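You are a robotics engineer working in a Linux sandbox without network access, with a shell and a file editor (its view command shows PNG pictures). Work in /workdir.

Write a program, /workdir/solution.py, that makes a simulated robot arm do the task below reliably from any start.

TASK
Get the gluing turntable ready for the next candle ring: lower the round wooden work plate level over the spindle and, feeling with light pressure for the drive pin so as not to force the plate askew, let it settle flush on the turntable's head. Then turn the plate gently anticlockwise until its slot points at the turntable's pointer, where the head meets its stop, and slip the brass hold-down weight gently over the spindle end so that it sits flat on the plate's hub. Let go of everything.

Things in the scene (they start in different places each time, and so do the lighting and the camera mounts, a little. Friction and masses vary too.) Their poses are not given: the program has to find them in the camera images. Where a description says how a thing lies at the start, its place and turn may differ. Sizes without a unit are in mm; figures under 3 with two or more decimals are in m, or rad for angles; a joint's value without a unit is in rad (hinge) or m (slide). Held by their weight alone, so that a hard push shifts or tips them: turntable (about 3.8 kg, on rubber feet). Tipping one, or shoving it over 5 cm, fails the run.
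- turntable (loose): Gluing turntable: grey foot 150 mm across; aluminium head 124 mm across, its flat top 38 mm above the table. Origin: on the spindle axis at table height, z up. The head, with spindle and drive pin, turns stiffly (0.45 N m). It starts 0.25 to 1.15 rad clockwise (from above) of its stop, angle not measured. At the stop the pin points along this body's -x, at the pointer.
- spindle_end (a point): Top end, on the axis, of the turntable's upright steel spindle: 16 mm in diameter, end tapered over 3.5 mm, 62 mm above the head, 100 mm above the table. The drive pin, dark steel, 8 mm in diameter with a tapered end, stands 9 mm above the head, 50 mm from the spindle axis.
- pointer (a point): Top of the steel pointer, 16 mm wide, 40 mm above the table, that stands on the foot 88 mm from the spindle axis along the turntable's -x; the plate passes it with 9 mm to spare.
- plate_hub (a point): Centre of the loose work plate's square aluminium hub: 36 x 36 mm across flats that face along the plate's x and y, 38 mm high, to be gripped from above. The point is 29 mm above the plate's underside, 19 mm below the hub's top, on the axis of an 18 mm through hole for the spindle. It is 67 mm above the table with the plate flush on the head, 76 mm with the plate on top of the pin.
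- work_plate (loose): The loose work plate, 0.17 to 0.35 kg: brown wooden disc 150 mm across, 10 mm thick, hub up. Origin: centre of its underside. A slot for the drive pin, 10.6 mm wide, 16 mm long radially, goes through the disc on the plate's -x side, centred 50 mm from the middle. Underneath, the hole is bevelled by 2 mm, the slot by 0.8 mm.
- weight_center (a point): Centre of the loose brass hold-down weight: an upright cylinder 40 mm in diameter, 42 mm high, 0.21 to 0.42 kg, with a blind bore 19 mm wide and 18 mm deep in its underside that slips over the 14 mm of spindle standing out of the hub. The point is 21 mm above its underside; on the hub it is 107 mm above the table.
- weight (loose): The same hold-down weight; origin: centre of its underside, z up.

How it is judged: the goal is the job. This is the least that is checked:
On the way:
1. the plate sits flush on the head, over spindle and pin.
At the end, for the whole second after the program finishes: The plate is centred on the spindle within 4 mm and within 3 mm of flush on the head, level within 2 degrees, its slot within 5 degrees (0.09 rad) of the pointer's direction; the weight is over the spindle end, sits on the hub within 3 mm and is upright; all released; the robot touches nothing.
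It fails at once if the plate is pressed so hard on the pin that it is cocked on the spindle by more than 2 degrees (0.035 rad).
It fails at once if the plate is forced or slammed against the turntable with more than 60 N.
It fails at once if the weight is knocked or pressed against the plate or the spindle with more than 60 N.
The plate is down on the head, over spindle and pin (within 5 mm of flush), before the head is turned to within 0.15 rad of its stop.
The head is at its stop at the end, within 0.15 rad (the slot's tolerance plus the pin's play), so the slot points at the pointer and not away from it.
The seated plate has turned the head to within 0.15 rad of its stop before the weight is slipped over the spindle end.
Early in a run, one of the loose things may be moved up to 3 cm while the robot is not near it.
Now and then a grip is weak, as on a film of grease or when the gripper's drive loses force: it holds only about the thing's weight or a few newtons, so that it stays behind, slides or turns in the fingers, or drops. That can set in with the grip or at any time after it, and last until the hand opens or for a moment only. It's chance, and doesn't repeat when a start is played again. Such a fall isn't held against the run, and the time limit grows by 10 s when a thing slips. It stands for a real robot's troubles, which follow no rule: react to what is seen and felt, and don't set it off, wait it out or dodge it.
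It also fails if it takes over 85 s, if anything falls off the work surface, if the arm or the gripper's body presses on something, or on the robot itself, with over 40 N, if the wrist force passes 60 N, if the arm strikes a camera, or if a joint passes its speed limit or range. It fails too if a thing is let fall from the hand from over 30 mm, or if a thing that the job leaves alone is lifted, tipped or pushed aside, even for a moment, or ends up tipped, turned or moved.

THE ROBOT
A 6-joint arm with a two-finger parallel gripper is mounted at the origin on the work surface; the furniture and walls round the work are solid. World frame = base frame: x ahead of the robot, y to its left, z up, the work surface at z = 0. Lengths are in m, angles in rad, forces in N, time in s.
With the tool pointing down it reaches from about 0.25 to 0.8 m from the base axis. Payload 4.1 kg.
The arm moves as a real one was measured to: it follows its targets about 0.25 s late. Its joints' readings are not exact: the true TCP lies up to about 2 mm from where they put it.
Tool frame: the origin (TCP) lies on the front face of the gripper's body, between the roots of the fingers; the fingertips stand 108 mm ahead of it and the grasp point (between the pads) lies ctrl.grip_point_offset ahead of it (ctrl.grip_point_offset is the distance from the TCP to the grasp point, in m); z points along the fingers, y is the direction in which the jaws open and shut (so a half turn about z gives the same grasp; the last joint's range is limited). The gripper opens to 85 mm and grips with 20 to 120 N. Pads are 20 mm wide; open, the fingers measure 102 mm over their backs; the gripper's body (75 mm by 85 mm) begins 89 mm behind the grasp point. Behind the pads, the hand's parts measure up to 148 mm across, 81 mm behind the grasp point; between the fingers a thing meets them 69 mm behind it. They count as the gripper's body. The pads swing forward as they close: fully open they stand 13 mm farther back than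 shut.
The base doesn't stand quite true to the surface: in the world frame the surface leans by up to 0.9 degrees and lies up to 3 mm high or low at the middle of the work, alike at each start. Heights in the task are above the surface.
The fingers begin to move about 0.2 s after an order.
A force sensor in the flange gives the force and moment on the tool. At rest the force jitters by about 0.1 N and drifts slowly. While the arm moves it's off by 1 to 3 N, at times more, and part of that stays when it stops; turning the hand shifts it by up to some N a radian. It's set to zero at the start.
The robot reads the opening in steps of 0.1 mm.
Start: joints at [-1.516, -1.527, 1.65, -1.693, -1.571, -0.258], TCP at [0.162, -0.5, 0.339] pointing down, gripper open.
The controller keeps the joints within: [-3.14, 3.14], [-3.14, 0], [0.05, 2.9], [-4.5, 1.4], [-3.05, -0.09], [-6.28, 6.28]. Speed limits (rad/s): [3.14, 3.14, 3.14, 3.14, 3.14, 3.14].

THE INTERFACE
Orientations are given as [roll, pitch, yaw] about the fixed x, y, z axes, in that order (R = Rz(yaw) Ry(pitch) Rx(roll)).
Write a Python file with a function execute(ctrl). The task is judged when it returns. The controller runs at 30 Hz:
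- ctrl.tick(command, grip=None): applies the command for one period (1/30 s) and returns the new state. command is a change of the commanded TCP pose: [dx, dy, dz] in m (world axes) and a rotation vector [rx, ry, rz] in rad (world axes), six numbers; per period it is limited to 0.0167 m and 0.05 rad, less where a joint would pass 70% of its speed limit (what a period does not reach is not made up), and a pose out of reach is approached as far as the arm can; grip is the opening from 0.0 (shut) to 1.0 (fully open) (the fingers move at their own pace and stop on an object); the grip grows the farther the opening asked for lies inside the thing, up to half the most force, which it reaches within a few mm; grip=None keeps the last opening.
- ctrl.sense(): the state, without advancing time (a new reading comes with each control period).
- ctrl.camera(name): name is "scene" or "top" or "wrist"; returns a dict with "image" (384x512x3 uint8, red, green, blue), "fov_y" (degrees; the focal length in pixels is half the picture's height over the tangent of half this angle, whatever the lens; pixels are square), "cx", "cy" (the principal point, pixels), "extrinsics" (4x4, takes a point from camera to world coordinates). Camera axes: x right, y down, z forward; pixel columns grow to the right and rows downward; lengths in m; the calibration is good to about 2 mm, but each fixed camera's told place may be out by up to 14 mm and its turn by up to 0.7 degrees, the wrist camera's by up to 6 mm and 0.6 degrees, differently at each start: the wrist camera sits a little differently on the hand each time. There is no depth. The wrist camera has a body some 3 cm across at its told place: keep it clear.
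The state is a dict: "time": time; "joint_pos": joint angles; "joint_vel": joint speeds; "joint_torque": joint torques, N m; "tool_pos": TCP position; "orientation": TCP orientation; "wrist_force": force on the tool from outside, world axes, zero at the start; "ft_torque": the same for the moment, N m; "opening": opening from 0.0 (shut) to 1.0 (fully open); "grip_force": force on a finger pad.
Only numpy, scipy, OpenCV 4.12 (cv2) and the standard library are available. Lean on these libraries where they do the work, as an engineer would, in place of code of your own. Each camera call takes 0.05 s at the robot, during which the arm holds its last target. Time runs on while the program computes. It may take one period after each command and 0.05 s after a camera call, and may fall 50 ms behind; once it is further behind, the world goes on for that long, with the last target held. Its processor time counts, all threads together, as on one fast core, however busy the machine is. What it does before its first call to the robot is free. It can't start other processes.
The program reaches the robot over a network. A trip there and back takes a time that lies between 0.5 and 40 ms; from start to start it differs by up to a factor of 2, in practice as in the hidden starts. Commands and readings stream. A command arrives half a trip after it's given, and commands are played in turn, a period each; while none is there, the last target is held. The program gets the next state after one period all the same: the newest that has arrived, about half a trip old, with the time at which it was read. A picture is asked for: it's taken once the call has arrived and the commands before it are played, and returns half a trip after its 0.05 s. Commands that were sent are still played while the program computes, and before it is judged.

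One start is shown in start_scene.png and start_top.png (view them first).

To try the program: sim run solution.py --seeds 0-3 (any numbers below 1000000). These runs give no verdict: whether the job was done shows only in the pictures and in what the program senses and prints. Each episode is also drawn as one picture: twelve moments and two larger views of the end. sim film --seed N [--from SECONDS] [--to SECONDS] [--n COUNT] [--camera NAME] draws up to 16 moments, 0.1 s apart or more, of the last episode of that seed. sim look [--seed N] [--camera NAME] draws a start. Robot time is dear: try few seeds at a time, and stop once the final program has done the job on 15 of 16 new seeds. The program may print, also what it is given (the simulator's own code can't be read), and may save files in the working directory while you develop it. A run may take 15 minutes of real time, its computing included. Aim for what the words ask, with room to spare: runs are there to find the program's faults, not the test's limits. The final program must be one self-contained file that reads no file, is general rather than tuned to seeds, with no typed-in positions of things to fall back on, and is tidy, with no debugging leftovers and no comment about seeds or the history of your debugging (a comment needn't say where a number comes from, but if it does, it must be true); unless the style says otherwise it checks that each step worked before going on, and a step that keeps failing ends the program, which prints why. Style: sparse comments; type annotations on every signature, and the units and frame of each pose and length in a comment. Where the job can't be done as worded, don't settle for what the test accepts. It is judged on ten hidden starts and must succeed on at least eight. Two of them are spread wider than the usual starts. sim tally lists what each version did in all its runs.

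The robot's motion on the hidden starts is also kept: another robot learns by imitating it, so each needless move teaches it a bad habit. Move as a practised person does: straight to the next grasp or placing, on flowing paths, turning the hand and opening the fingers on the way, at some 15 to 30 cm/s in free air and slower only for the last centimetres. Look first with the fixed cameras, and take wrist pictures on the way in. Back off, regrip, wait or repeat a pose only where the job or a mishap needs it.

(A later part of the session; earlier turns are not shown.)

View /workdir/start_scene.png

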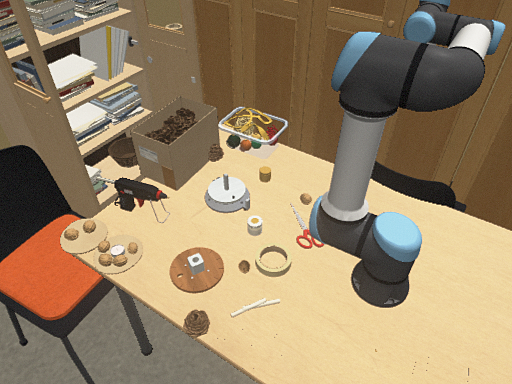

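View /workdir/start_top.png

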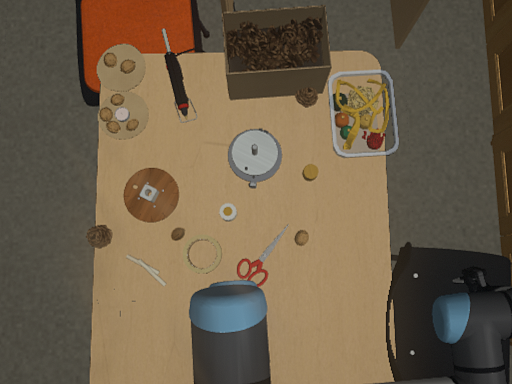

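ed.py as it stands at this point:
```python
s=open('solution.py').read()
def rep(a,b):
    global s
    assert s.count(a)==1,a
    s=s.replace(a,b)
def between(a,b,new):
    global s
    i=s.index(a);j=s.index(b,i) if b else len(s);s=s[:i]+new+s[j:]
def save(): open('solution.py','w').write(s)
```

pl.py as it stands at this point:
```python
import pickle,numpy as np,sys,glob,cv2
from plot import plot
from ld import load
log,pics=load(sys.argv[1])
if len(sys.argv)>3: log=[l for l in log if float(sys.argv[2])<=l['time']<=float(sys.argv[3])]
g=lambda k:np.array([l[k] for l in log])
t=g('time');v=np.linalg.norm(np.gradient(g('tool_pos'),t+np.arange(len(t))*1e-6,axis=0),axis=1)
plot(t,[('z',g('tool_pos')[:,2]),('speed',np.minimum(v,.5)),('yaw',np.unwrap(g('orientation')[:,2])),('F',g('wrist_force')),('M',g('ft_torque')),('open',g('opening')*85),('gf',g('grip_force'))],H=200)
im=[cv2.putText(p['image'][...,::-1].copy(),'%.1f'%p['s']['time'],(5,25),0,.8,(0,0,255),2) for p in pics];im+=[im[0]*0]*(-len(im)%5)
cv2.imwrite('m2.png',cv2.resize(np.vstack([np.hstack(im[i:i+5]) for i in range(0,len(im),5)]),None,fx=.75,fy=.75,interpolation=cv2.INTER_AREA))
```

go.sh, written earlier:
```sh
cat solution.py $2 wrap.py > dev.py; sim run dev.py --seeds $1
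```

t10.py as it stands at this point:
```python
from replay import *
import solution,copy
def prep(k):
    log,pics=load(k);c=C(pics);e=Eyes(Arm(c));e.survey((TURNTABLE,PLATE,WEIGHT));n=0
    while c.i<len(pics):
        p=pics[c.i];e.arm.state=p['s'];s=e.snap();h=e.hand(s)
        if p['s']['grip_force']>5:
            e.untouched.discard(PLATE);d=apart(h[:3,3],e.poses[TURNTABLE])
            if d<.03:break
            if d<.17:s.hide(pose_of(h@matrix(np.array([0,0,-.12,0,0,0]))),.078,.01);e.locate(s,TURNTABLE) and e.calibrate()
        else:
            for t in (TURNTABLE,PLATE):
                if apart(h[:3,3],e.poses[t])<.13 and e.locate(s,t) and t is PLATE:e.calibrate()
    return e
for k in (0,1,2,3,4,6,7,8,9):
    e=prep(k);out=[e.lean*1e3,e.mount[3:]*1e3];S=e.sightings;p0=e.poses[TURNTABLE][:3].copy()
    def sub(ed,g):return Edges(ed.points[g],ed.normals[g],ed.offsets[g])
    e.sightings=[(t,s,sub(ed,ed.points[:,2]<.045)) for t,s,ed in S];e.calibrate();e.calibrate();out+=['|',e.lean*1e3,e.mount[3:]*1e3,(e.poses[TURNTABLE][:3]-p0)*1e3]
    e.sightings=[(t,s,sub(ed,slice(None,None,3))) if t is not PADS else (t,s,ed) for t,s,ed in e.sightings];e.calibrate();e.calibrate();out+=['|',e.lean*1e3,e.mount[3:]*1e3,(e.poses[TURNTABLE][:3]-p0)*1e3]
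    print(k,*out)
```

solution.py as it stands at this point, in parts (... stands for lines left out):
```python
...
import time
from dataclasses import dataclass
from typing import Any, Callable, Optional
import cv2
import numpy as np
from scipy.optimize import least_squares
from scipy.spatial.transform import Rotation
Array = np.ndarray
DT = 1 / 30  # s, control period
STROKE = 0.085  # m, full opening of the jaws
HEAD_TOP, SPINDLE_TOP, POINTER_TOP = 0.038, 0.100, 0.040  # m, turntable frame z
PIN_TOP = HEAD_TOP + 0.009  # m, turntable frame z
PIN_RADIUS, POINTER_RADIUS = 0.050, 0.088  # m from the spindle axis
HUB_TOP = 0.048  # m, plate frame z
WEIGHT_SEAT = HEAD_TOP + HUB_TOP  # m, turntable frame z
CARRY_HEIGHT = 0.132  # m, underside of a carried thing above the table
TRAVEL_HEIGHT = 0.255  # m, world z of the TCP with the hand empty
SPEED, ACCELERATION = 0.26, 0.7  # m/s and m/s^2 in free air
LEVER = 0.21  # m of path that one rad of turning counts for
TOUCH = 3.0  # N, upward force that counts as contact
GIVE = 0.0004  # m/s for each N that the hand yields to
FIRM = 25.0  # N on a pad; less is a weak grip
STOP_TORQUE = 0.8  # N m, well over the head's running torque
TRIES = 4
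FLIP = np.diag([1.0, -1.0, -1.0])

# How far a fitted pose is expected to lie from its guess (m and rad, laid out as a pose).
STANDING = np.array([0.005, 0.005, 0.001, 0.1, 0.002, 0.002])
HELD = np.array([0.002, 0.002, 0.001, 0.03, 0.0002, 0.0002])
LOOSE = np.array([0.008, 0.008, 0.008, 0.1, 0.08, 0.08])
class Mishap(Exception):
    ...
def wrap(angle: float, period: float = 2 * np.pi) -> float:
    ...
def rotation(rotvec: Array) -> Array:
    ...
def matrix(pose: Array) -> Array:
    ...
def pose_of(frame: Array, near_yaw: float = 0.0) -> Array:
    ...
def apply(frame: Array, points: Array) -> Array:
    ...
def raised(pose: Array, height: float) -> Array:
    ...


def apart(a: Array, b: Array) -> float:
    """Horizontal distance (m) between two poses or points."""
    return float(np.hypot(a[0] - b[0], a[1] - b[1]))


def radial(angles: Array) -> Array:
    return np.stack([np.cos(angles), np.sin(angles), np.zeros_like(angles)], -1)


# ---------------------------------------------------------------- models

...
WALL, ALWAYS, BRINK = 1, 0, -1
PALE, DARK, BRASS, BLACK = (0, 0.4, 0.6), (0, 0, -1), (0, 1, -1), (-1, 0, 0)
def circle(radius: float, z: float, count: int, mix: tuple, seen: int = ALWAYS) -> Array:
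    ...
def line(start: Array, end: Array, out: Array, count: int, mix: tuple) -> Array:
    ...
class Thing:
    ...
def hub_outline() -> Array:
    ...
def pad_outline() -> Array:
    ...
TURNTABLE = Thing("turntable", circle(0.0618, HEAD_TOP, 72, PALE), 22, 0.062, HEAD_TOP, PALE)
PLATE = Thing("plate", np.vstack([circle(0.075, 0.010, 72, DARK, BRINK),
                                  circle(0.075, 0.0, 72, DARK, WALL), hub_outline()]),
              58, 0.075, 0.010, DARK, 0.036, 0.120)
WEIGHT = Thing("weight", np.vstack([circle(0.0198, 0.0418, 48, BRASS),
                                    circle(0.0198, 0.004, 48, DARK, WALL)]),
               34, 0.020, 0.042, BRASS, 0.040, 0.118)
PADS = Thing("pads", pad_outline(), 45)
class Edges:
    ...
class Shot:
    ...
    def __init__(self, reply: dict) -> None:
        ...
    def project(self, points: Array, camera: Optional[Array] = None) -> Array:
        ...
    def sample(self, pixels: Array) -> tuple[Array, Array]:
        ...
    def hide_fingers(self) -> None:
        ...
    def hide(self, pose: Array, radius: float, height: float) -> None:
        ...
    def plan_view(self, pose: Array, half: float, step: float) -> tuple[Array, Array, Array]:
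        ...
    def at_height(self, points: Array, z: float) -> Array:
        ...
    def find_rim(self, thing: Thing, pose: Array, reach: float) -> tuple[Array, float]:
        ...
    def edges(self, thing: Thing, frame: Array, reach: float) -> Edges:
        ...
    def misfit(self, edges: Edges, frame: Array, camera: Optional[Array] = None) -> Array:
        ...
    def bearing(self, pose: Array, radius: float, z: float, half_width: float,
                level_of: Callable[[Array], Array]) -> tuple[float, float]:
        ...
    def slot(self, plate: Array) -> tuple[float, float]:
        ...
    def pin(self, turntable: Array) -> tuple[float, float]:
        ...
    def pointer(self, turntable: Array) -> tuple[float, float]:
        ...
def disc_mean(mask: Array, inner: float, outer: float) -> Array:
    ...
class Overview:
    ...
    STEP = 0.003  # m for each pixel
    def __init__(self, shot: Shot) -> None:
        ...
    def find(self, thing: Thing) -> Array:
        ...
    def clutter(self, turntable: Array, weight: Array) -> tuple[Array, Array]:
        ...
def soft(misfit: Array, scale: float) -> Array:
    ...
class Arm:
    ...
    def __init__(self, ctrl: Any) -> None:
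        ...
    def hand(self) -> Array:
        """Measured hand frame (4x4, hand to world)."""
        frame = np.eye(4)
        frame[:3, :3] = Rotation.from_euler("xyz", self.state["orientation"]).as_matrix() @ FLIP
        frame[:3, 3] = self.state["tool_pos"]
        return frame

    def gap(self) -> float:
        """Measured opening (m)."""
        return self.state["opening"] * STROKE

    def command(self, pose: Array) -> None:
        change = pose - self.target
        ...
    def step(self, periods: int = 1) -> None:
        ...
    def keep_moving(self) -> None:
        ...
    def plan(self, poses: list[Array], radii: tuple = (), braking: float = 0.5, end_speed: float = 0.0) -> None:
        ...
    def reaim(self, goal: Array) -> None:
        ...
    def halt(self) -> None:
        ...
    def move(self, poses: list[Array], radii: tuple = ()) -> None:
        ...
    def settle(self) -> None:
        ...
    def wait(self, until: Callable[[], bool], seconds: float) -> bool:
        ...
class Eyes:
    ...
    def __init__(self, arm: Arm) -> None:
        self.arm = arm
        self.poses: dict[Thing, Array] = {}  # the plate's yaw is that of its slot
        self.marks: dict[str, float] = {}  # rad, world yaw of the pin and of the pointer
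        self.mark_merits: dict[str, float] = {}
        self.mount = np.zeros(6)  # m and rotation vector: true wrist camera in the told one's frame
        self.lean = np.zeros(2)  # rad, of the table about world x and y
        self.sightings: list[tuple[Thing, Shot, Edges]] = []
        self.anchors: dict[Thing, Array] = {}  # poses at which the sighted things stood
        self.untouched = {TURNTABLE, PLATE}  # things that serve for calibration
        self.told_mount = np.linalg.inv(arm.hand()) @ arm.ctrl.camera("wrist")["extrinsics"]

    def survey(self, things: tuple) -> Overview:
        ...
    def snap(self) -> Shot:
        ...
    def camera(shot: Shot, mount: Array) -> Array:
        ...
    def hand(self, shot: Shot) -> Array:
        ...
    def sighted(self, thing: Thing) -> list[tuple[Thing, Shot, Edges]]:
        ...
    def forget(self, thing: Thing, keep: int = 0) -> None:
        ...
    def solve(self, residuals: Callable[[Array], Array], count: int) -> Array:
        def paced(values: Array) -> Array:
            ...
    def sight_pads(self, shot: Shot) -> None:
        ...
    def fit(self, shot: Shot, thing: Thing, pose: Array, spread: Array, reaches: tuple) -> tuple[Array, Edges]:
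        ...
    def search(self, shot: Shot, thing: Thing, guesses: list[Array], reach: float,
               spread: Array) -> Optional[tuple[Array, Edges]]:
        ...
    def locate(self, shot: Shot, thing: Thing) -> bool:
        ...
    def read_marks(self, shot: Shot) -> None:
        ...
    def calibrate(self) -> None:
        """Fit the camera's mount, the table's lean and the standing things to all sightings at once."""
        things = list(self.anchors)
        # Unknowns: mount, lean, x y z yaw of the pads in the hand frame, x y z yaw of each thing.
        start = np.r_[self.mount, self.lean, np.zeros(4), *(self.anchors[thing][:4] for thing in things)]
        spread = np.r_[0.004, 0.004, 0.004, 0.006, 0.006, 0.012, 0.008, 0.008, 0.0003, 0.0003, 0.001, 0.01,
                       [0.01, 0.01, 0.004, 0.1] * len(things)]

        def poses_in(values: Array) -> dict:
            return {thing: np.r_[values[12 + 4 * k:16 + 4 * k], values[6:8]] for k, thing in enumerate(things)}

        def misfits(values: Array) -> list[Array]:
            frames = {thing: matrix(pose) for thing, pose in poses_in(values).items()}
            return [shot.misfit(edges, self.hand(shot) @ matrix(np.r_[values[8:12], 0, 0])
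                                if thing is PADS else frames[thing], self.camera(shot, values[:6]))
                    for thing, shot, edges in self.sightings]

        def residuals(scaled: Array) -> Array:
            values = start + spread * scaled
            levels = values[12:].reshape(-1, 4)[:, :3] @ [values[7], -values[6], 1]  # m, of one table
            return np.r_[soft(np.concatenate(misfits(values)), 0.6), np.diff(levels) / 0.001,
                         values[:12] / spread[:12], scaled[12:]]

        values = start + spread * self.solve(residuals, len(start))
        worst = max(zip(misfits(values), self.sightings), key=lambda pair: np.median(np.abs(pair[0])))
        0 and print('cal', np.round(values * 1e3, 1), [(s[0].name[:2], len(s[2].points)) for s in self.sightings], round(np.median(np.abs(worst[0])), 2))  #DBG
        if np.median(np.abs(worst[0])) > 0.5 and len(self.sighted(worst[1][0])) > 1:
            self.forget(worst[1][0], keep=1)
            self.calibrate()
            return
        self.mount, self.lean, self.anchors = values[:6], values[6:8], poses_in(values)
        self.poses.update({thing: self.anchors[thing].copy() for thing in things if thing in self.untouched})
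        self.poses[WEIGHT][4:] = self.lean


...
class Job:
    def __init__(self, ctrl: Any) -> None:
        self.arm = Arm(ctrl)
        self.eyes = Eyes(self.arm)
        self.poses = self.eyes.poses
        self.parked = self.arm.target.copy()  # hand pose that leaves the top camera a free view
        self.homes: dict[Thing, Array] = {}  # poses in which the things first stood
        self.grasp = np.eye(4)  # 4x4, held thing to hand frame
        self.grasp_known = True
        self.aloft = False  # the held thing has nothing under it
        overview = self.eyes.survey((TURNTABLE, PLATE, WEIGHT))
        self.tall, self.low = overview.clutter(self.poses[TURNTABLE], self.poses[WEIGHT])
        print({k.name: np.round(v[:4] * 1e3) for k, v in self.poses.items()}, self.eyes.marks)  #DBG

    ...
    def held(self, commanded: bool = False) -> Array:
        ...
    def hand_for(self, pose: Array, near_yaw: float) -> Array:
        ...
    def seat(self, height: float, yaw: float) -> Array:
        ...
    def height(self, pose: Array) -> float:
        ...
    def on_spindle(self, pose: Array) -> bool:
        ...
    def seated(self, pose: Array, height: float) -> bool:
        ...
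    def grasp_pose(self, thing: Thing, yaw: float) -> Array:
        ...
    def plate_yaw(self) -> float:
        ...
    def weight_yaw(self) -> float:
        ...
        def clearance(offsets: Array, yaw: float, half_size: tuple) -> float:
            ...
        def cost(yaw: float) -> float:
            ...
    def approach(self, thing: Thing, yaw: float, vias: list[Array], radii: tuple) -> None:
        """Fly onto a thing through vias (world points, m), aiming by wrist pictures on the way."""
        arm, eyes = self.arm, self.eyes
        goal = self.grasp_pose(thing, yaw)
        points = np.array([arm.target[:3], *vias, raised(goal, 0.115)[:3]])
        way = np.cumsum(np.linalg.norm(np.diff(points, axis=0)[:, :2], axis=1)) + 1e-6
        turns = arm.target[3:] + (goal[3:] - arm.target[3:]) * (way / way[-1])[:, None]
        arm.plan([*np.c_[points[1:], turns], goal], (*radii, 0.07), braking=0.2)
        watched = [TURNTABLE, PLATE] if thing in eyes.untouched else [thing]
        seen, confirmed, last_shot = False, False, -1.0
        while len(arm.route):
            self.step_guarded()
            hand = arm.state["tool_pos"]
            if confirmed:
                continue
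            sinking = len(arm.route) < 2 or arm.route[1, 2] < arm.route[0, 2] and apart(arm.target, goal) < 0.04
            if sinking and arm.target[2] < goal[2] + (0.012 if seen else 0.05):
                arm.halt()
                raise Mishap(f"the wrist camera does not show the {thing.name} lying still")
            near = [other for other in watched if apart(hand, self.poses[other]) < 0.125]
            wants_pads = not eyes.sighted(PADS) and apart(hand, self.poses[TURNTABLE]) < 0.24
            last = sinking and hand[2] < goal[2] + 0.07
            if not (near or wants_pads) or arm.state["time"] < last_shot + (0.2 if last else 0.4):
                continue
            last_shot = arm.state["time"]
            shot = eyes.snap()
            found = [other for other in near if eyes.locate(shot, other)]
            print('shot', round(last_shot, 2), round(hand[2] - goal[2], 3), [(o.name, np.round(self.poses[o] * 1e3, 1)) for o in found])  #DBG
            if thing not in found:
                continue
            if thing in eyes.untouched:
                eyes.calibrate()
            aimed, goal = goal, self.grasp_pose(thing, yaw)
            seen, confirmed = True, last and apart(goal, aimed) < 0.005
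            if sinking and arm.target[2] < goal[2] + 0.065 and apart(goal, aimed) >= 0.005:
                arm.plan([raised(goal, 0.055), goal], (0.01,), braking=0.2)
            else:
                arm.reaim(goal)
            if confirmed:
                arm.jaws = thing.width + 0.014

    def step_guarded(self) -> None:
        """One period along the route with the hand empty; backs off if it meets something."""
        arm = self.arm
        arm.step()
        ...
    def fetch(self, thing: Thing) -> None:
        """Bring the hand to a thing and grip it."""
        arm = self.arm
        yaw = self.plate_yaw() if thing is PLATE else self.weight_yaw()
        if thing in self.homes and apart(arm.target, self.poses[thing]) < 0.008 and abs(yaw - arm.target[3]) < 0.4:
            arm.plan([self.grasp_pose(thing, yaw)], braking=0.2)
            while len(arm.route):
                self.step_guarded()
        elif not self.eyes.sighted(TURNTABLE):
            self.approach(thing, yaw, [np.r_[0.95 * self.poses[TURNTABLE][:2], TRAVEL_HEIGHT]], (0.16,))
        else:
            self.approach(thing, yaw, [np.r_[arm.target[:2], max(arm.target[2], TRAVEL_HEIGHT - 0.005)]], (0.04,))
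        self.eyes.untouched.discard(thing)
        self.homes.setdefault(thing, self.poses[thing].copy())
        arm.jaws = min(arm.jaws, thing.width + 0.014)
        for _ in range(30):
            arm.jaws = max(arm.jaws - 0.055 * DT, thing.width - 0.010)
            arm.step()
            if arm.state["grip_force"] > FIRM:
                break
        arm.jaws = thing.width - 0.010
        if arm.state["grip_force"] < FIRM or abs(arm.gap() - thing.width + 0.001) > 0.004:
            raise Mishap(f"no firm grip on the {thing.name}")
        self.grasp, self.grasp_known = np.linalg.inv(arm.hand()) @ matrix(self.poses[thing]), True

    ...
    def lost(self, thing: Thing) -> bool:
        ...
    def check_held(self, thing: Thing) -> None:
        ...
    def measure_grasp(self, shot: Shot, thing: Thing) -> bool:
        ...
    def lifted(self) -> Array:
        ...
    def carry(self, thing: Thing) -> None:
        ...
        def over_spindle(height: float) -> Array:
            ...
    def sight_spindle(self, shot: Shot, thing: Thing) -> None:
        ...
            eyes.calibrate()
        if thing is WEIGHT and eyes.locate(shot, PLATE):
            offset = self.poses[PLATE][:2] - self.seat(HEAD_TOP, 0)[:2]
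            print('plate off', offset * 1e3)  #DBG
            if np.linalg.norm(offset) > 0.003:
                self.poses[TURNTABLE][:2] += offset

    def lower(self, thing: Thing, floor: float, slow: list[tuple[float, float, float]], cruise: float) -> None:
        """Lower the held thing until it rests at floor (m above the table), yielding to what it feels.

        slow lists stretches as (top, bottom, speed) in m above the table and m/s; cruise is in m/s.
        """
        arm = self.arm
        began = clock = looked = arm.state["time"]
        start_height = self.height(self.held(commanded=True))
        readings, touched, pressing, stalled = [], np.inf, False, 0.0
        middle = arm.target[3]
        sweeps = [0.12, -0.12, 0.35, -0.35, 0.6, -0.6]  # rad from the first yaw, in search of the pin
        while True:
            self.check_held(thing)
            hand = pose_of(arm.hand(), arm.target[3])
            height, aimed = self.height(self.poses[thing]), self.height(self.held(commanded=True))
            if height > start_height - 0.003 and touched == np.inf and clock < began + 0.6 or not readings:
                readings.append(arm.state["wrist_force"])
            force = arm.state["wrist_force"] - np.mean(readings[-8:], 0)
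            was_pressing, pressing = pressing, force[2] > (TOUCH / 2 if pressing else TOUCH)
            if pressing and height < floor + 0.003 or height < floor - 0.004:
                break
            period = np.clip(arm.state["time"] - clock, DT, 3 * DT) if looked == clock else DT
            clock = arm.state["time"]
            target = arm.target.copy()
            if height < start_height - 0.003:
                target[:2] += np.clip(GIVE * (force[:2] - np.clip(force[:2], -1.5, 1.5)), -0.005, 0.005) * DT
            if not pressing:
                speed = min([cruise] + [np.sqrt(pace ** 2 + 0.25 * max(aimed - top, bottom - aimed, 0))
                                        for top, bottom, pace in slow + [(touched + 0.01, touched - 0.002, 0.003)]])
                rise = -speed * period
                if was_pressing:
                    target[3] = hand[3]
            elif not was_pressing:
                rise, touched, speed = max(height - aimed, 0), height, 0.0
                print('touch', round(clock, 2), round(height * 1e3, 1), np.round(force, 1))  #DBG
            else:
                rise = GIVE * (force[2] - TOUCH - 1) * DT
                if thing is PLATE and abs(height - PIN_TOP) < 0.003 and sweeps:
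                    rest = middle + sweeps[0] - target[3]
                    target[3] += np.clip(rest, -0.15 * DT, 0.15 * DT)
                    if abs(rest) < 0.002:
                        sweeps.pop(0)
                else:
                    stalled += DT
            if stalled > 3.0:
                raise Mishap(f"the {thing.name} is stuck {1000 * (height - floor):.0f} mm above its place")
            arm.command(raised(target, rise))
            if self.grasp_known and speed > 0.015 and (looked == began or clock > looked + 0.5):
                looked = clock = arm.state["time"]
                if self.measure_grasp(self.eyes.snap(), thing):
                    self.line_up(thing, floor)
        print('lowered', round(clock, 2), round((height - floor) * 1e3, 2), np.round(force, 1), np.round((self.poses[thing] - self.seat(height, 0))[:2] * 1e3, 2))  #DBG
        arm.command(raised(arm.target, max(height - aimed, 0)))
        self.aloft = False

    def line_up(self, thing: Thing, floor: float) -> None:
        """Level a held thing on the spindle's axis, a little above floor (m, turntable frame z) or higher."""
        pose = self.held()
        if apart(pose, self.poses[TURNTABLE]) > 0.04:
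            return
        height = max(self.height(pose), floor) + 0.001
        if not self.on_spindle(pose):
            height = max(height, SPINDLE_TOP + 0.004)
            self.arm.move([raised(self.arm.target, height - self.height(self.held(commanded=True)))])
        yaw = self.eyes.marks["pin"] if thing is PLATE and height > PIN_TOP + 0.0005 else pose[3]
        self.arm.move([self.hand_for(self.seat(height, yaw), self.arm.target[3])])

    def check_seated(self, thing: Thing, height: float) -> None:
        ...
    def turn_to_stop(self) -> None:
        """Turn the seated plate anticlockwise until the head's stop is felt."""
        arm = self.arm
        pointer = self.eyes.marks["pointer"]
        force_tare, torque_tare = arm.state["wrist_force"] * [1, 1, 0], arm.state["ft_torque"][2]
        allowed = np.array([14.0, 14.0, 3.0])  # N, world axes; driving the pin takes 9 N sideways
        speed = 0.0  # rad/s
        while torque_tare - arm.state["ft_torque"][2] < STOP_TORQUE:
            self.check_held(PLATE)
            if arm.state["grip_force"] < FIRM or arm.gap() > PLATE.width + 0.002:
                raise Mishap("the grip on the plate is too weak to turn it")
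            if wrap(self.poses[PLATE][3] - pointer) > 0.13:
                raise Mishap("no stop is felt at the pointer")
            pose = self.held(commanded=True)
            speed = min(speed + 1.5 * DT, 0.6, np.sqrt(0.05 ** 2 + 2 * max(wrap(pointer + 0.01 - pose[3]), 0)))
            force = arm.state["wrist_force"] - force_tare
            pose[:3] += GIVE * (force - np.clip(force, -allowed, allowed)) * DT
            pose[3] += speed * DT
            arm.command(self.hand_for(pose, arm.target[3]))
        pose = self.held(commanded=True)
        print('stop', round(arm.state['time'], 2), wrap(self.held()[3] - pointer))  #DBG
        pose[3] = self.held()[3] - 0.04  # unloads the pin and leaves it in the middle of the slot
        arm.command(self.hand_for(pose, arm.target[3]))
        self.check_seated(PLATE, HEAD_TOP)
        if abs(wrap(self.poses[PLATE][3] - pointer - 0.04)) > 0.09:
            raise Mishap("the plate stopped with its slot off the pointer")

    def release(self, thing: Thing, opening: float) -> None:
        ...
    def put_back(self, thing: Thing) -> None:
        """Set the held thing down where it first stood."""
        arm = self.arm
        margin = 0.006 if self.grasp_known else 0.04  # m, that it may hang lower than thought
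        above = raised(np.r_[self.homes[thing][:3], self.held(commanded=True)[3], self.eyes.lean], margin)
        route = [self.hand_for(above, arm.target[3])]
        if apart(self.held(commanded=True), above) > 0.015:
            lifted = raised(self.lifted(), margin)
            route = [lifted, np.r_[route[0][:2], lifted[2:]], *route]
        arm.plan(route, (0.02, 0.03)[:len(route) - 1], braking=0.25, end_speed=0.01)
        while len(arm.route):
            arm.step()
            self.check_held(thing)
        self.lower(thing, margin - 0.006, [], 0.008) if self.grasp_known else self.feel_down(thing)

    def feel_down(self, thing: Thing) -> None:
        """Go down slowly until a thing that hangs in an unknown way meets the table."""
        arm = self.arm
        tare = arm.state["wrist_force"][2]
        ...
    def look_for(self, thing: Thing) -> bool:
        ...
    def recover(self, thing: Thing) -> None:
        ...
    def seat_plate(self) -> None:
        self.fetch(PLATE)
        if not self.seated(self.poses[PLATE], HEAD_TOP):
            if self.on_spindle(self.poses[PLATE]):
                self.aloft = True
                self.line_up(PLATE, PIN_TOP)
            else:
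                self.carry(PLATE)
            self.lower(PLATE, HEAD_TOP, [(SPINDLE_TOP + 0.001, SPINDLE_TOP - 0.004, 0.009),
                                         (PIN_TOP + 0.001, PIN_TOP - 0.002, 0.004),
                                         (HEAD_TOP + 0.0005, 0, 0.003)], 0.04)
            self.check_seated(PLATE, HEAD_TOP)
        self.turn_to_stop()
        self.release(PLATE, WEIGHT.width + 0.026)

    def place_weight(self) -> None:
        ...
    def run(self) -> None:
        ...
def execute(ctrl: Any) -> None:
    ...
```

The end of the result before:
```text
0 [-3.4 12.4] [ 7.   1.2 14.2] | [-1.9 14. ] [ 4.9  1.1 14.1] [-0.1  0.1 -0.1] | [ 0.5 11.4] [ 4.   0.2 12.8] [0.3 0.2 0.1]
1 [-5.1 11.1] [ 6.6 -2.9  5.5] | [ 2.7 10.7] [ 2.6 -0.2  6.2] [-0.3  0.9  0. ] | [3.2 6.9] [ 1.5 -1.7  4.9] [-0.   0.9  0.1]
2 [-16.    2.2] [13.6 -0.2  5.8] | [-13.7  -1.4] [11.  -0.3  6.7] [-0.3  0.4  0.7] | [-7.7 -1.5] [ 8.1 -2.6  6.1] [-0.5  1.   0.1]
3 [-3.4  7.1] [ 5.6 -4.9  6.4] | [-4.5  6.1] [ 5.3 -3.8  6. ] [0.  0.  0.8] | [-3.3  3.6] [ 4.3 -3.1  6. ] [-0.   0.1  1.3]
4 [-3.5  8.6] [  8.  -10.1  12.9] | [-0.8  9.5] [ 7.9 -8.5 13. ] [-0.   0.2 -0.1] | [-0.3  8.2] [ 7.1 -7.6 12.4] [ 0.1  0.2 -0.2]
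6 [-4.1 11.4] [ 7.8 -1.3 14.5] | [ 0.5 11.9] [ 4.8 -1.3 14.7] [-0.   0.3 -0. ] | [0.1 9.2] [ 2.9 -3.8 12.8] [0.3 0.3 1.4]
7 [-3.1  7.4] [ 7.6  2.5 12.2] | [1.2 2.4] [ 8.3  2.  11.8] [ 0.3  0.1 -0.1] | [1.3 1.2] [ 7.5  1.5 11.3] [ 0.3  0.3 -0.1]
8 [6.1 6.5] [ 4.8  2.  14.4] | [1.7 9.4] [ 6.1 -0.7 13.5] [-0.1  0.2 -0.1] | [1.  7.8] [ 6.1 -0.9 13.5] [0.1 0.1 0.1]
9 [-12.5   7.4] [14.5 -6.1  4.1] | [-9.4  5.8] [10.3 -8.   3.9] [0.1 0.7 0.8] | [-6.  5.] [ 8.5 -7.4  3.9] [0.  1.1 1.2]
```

```bash
cd /workdir; cat >> t10.py <<'E'
print()
for k in (0,2,8,9):
    e=prep(k)
    for fixed in (0,1):
        def res(v,raw=0):
            ln=np.array([-.0015,.0087]) if fixed else v[6:8]
            fr={TURNTABLE:matrix(np.r_[v[12:16],ln]),PLATE:matrix(np.r_[v[16:20],ln])}
            r=[s.misfit(ed,e.hand(s)@matrix(np.r_[v[8:12],0,0]) if t is PADS else fr[t],e.camera(s,v[:6])) for t,s,ed in e.sightings]
            return r if raw else np.r_[soft(np.concatenate(r),.6),v[:12]/[.004,.004,.004,.006,.006,.012,.008,.008,.0003,.0003,.001,.01],(v[15]-e.anchors[TURNTABLE][3])/.01]
        o=least_squares(res,np.r_[e.mount,e.lean,0,0,0,0,e.anchors[TURNTABLE][:4],e.anchors[PLATE][:4]],x_scale=.001)
        print(k,fixed,round(o.cost),o.x*1e3,[round(np.median(abs(r)),2).item() for r in res(o.x,1)])
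E
sed -i 's/for k in (0,1,2,3,4,6,7,8,9)/for k in ()/' t10.py; OMP_NUM_THREADS=1 python3 t10.py
```

```text

0 0 36 [    5.     -0.3    -2.3     6.9     1.1    14.1    -2.9    12.6    -0.8    -0.2    -0.     -9.5   586.8   -43.5    -1.5    58.    456.1   164.     -1.5 -2465.5] [0.13, 0.19, 0.15, 0.14, 0.08, 0.29, 0.19]
0 1 38 [    5.5    -0.1    -2.2     7.7    -0.8    12.8     0.      0.     -0.8    -0.4    -0.     -6.6   587.    -43.5    -1.3    56.5   456.2   164.     -1.6 -2464.8] [0.14, 0.2, 0.16, 0.12, 0.09, 0.3, 0.21]
2 0 29 [  -0.5   -1.6   -4.5   13.7   -0.2    5.8  -16.3    2.1    0.     0.1   -0.2  -14.7  599.7   15.7   -0.3   92.   483.   247.1   -3.4 2843.1] [0.14, 0.17, 0.13, 0.2, 0.18]
2 1 43 [   0.4   -2.7   -4.2    7.5   -4.8    5.1   -0.    -0.     0.1    0.1   -0.2  -11.1  599.2   17.1   -0.7   88.7  482.5  248.1   -2.6 2839.1] [0.12, 0.29, 0.2, 0.19, 0.16]
8 0 51 [   -0.1     0.5    -0.2     5.1     1.9    14.3     7.2     6.9    -0.1     0.4    -0.1   -12.1   578.7    12.2    -1.     30.9   417.    226.4    -1.  -2491.4] [0.08, 0.19, 0.23, 0.17, 0.21, 0.2, 0.17]
8 1 64 [   -0.7    -0.1    -0.3     2.1     3.9    16.      0.     -0.      0.      0.6     0.    -15.6   578.3    11.8    -1.2    32.    416.8   226.3    -1.  -2492.3] [0.1, 0.18, 0.18, 0.16, 0.26, 0.24, 0.21]
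9 0 48 [    3.7     0.8    -1.6    14.5    -6.3     3.9   -12.3     7.2    -0.1    -0.     -0.2    -7.2   540.8    41.1    -0.2   -59.2   489.3   253.5    -2.8 -2745.5] [0.11, 0.26, 0.14, 0.15, 0.11, 0.2]
9 1 63 [    3.9    -0.1    -1.6     9.6    -7.5     3.1     0.      0.     -0.     -0.1    -0.1    -5.6   540.9    42.1    -0.3   -59.3   489.2   254.1    -2.5 -2745.3] [0.11, 0.37, 0.21, 0.21, 0.13, 0.21]
```

```bash
cd /workdir; python3 - <<'E'
from ed import *
rep('''GIVE = 0.0004  # m/s for each N that the hand yields to
''','''GIVE_SIDEWAYS, GIVE_UP = 0.0008, 0.00025  # m/s for each N that the hand yields to
GIVE_TWIST = 0.15  # rad/s for each N m
''')
rep('''TRIES = 4
''','''TRIES = 4
TABLE_LEAN = np.array([-0.0015, 0.0087])  # rad about world x and y, measured by touch and camera
''')
rep("self.lean = np.zeros(2)  #","self.lean = TABLE_LEAN  #")
rep("0.012, 0.008, 0.008, 0.0003","0.012, 0.003, 0.003, 0.0003")
rep('''            return np.r_[soft(np.concatenate(misfits(values)), 0.6), np.diff(levels) / 0.001,
                         values[:12] / spread[:12], scaled[12:]]''','''            return np.r_[0.6 * soft(np.concatenate(misfits(values)), 0.6), np.diff(levels) / 0.001,
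                         (values - usual) / spread]''')
rep('''        spread = np.r_[0.004, 0.004, 0.004, 0.006''','''        usual = np.r_[np.zeros(6), TABLE_LEAN, np.zeros(4), start[12:]]
        spread = np.r_[0.004, 0.004, 0.004, 0.006''')
rep('''def radial(''','''def beyond(value: Array, band: Any) -> Array:
    """The part of a value that lies outside plus or minus band."""
    return value - np.clip(value, -band, band)


def radial(''')
between("    def lower(","    def line_up",'''    def lower(self, thing: Thing, floor: float, slow: list[tuple[float, float, float]], cruise: float) -> None:
        """Lower the held thing until it rests at floor (m above the table), yielding to what it feels.

        slow lists stretches as (top, bottom, speed) in m above the table and m/s; cruise is in m/s.
        A plate that lands on the pin is turned to and fro under light pressure until the slot takes it.
        """
        arm = self.arm
        free_until = self.height(self.held(commanded=True)) - 0.003
        sweeps = [arm.target[3] + angle for angle in (0.12, -0.12, 0.35, -0.35, 0.6, -0.6)]
        readings, pressing, stalled, next_look, periods = [], False, 0.0, 0.0, 1
        while True:
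            self.check_held(thing)
            height, aimed = self.height(self.poses[thing]), self.height(self.held(commanded=True))
            if not readings or height > free_until and len(readings) < 18 and not stalled:
                readings.append(arm.wrench())
                self.tare = np.mean(readings[-8:], 0)
            load = arm.wrench() - self.tare
            was_pressing, pressing = pressing, load[2] > (TOUCH / 2 if pressing else TOUCH)
            if height < floor - 0.004 or pressing and height < floor + (0.003 if stalled > 1.0 else 0.0012):
                break
            target, speed = arm.target.copy(), 0.0
            if height < free_until:
                target[:2] += np.clip(GIVE_SIDEWAYS * beyond(load[:2], 1.5), -0.005, 0.005) * DT
                target[3] += GIVE_TWIST * beyond(load[5], 0.1) * DT
            if not pressing:
                speed = min([cruise] + [np.sqrt(pace ** 2 + 0.25 * max(aimed - top, bottom - aimed, 0))
                                        for top, bottom, pace in slow])
                rise = -speed * DT * periods
                if was_pressing:
                    target[3] = pose_of(arm.hand(), target[3])[3]
            elif not was_pressing:
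                rise, slow = max(height - aimed, 0), slow + [(height + 0.01, height - 0.002, 0.003)]
                print('touch', round(arm.state['time'], 2), round(height * 1e3, 1), np.round(load, 1))  #DBG
            else:
                rise = GIVE_UP * (load[2] - TOUCH - 1) * DT
                if thing is PLATE and abs(height - PIN_TOP) < 0.0035 and sweeps and abs(load[5]) < 0.2:
                    target[3] += np.clip(sweeps[0] - target[3], -0.15 * DT, 0.15 * DT)
                    if abs(sweeps[0] - target[3]) < 0.002:
                        sweeps.pop(0)
                else:
                    stalled += DT
            if stalled > 4.0:
                raise Mishap(f"the {thing.name} is stuck {1000 * (height - floor):.0f} mm above its place")
            arm.command(raised(target, rise))
            periods = 1
            if speed > 0.015 and arm.state["time"] > next_look and aimed > floor + 0.006:
                next_look, periods = arm.state["time"] + 0.6, 2
                if self.measure_grasp(self.eyes.snap(), thing):
                    self.line_up(thing, floor)
        print('lowered', round(arm.state['time'], 2), round((height - floor) * 1e3, 2), np.round(load, 1), np.round((self.poses[thing] - self.seat(height, 0))[:2] * 1e3, 2), np.round(self.eyes.lean * 1e3), [s[0].name[:2] for s in self.eyes.sightings])  #DBG
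        arm.command(raised(arm.target, max(height - aimed, 0)))
        self.aloft = False

''')
rep('''    def gap(self)''','''    def wrench(self) -> Array:
        """Force (N) and moment (N m) on the tool, world axes."""
        return np.r_[self.state["wrist_force"], self.state["ft_torque"]]

    def gap(self)''')
rep('''        force_tare, torque_tare = arm.state["wrist_force"] * [1, 1, 0], arm.state["ft_torque"][2]
        allowed = np.array([14.0, 14.0, 3.0])''','''        allowed = np.array([14.0, 14.0, 6.0])''')
rep('''while torque_tare - arm.state["ft_torque"][2] < STOP_TORQUE:''','''while (load := arm.wrench() - self.tare)[5] > -STOP_TORQUE:''')
rep('''            force = arm.state["wrist_force"] - force_tare
            pose[:3] += GIVE * (force - np.clip(force, -allowed, allowed)) * DT
''','''            pose[:3] += beyond(load[:3], allowed) * [GIVE_SIDEWAYS, GIVE_SIDEWAYS, GIVE_UP] * DT
''')
rep('''        self.aloft = False  # the held''','''        self.tare = np.zeros(6)  # wrench with the hand clear of all but what it carries
        self.aloft = False  # the held''')
rep('''            arm.plan([self.grasp_pose(thing, yaw)], braking=0.2)
            while len(arm.route):
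                self.step_guarded()
''','''            arm.jaws = thing.width + 0.014
            arm.plan([self.grasp_pose(thing, yaw)], braking=0.2)
            while len(arm.route):
                self.step_guarded()
            arm.wait(lambda: arm.gap() < STROKE - 0.003, 0.5)
''')
rep('''        arm.jaws = min(arm.jaws, thing.width + 0.014)
''','''        self.tare = arm.wrench()
''')
rep("SPINDLE_TOP - 0.004, 0.009)","SPINDLE_TOP - 0.005, 0.010)")
rep("(PIN_TOP + 0.001, PIN_TOP - 0.002, 0.004)","(PIN_TOP + 0.0005, PIN_TOP - 0.003, 0.004)")
rep("        self.lower(thing, margin - 0.006, [], 0.008) if self.grasp_known else self.feel_down(thing)\n\n    def feel_down(self, thing: Thing) -> None:\n        \"\"\"Go down slowly until a thing that hangs in an unknown way meets the table.\"\"\"\n        arm = self.arm\n","")
save()
E
sed -n '/def put_back/,/def look_for/p' solution.py
sed -i 's/t\[3\]-=0.10/t[3]+=0.2/' f1.py; sh go.sh 9-9 f1.py; python3 pl.py 10 5 25
```

View /workdir/m.png

```text
    def put_back(self, thing: Thing) -> None:
        """Set the held thing down where it first stood."""
        arm = self.arm
        margin = 0.006 if self.grasp_known else 0.04  # m, that it may hang lower than thought
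        above = raised(np.r_[self.homes[thing][:3], self.held(commanded=True)[3], self.eyes.lean], margin)
        route = [self.hand_for(above, arm.target[3])]
        if apart(self.held(commanded=True), above) > 0.015:
            lifted = raised(self.lifted(), margin)
            route = [lifted, np.r_[route[0][:2], lifted[2:]], *route]
        arm.plan(route, (0.02, 0.03)[:len(route) - 1], braking=0.25, end_speed=0.01)
        while len(arm.route):
            arm.step()
            self.check_held(thing)
        tare = arm.state["wrist_force"][2]
        while arm.state["wrist_force"][2] < tare + TOUCH + 1 and self.height(self.poses[thing]) > -0.003:
            arm.command(raised(arm.target, -0.012 * DT))
            self.check_held(thing)
        arm.command(pose_of(arm.hand(), arm.target[3]))

    def look_for(self, thing: Thing) -> bool:
seed 9: ran (70.38 s, 0.07 s of it while the program computed)
  peaks (forces smoothed over 0.04 s; joint_speed as a share of its limit): {'wrist_N': 14.53, 'joint_speed': 0.49}
  printed:
    runs/010_429.pkl
    {'turntable': array([ 548., -141.,    0.,    0.]), 'plate': array([  434.,   285.,     0., -3133.]), 'weight': array([ 471., -359.,    0.,    0.])} {'pin': 2.8905453408755424, 'pointer': -2.938001400592613}
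    shot 1.76 0.171 []
    shot 2.23 0.152 [('turntable', array([ 534.6, -143.9,   -0.2,  -84.9,   -1.5,    8.7]))]
    shot 2.62 0.138 [('turntable', array([ 535.2, -144.2,   -0.4,  -51.3,   -1.6,    8.9]))]
    shot 3.68 0.121 [('plate', array([  402.5,   302.4,    -2.2, -3101.4,    -2.8,     9.3]))]
    shot 4.08 0.104 [('plate', array([  403.8,   301.4,    -1.6, -3102.4,    -4.1,    10.7]))]
    shot 4.35 0.066 [('plate', array([  404.3,   300.4,    -1.7, -3100.2,    -7.5,     9.6]))]
    touch 9.77 95.2 [-1.9  0.1  3.1  0.1  0.6 -0. ]
    touch 10.67 94.2 [-2.   0.1  3.1  0.1  0.7 -0. ]
    touch 12.8 93.1 [-3.   0.6  3.1  0.4  0.9 -0. ]
    touch 17.43 45.0 [-1.7  1.5  4.5  0.7  0.8 -0. ]
    lowered 28.56 -1.8 [-0.8  1.1  3.1  0.4  0.1 -0.1] [0.01 1.95] [-7. 10.] ['pa', 'pl', 'pl', 'pl', 'tu', 'tu']
    stop 31.09 0.058718951865736724
    shot 32.72 0.124 [('weight', array([ 462.1, -364.5,   -0.9,   -0. ,   -7.3,    9.7]))]
    shot 33.12 0.115 [('weight', array([ 461.6, -363.6,   -1.5,    0.1,   -6.9,    9.4]))]
    shot 33.48 0.068 [('weight', array([ 461.1, -362.6,   -1.3,   -0.1,   -5.6,    8.9]))]
      loose 57 [   0.1   -0.1 -123.8 -150.9    0.8   -7. ]
    plate off [1.88240564 5.27172471]
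    touch 37.87 97.1 [ 0.2 -2.6  3.9 -1.   0.1  0. ]
    touch 38.8 96.1 [ 0.4 -2.7  3.  -0.9  0.   0. ]
    42.5 s: the weight is stuck 9 mm above its place; trying again
    found 45.9 [ 461.9 -362.5    2.   173.9   -5.4    9.8] 68
    47.4 s: the weight slipped out of the hand; trying again
    found 47.96 [ 462.4 -362.3    2.2  305.7   -6.3    9.4] 69
    shot 48.06 0.11 [('weight', array([ 462.3, -362.3,    1.9,  183.5,   -5.5,    9.1]))]
    shot 48.46 0.112 [('weight', array([ 462.3, -362.4,    1.6,   50.8,   -4.6,    9. ]))]
    shot 48.78 0.066 [('weight', array([ 462.1, -362.6,    1.5,    9. ,   -3.6,    9. ]))]
      loose 57 [  -1.1    0.2 -120.9 -139.9    7.1   -3.2]
    plate off [ 0.04914011 -0.04896444]
    touch 53.01 97.4 [-0.3 -2.9  3.6 -1.   0.1  0. ]
    touch 53.91 96.4 [-0.2 -2.6  3.1 -1.   0.   0. ]
    57.6 s: the weight is stuck 9 mm above its place; trying again
    found 61.04 [ 462.1 -362.4    2.   184.8   -5.7    9.8] 68
      loose 57 [  -1.     0.3 -121.3   35.7   10.4   -4.8]
    plate off [ 0.04514228 -0.00726256]
    touch 65.03 97.3 [ 0.3 -2.8  4.7 -0.9  0.1 -0. ]
    Stopped: the weight is stuck 10 mm above its place
seed 9 drawn, picture: /workdir/pics/film_15_9.png
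1 run
```

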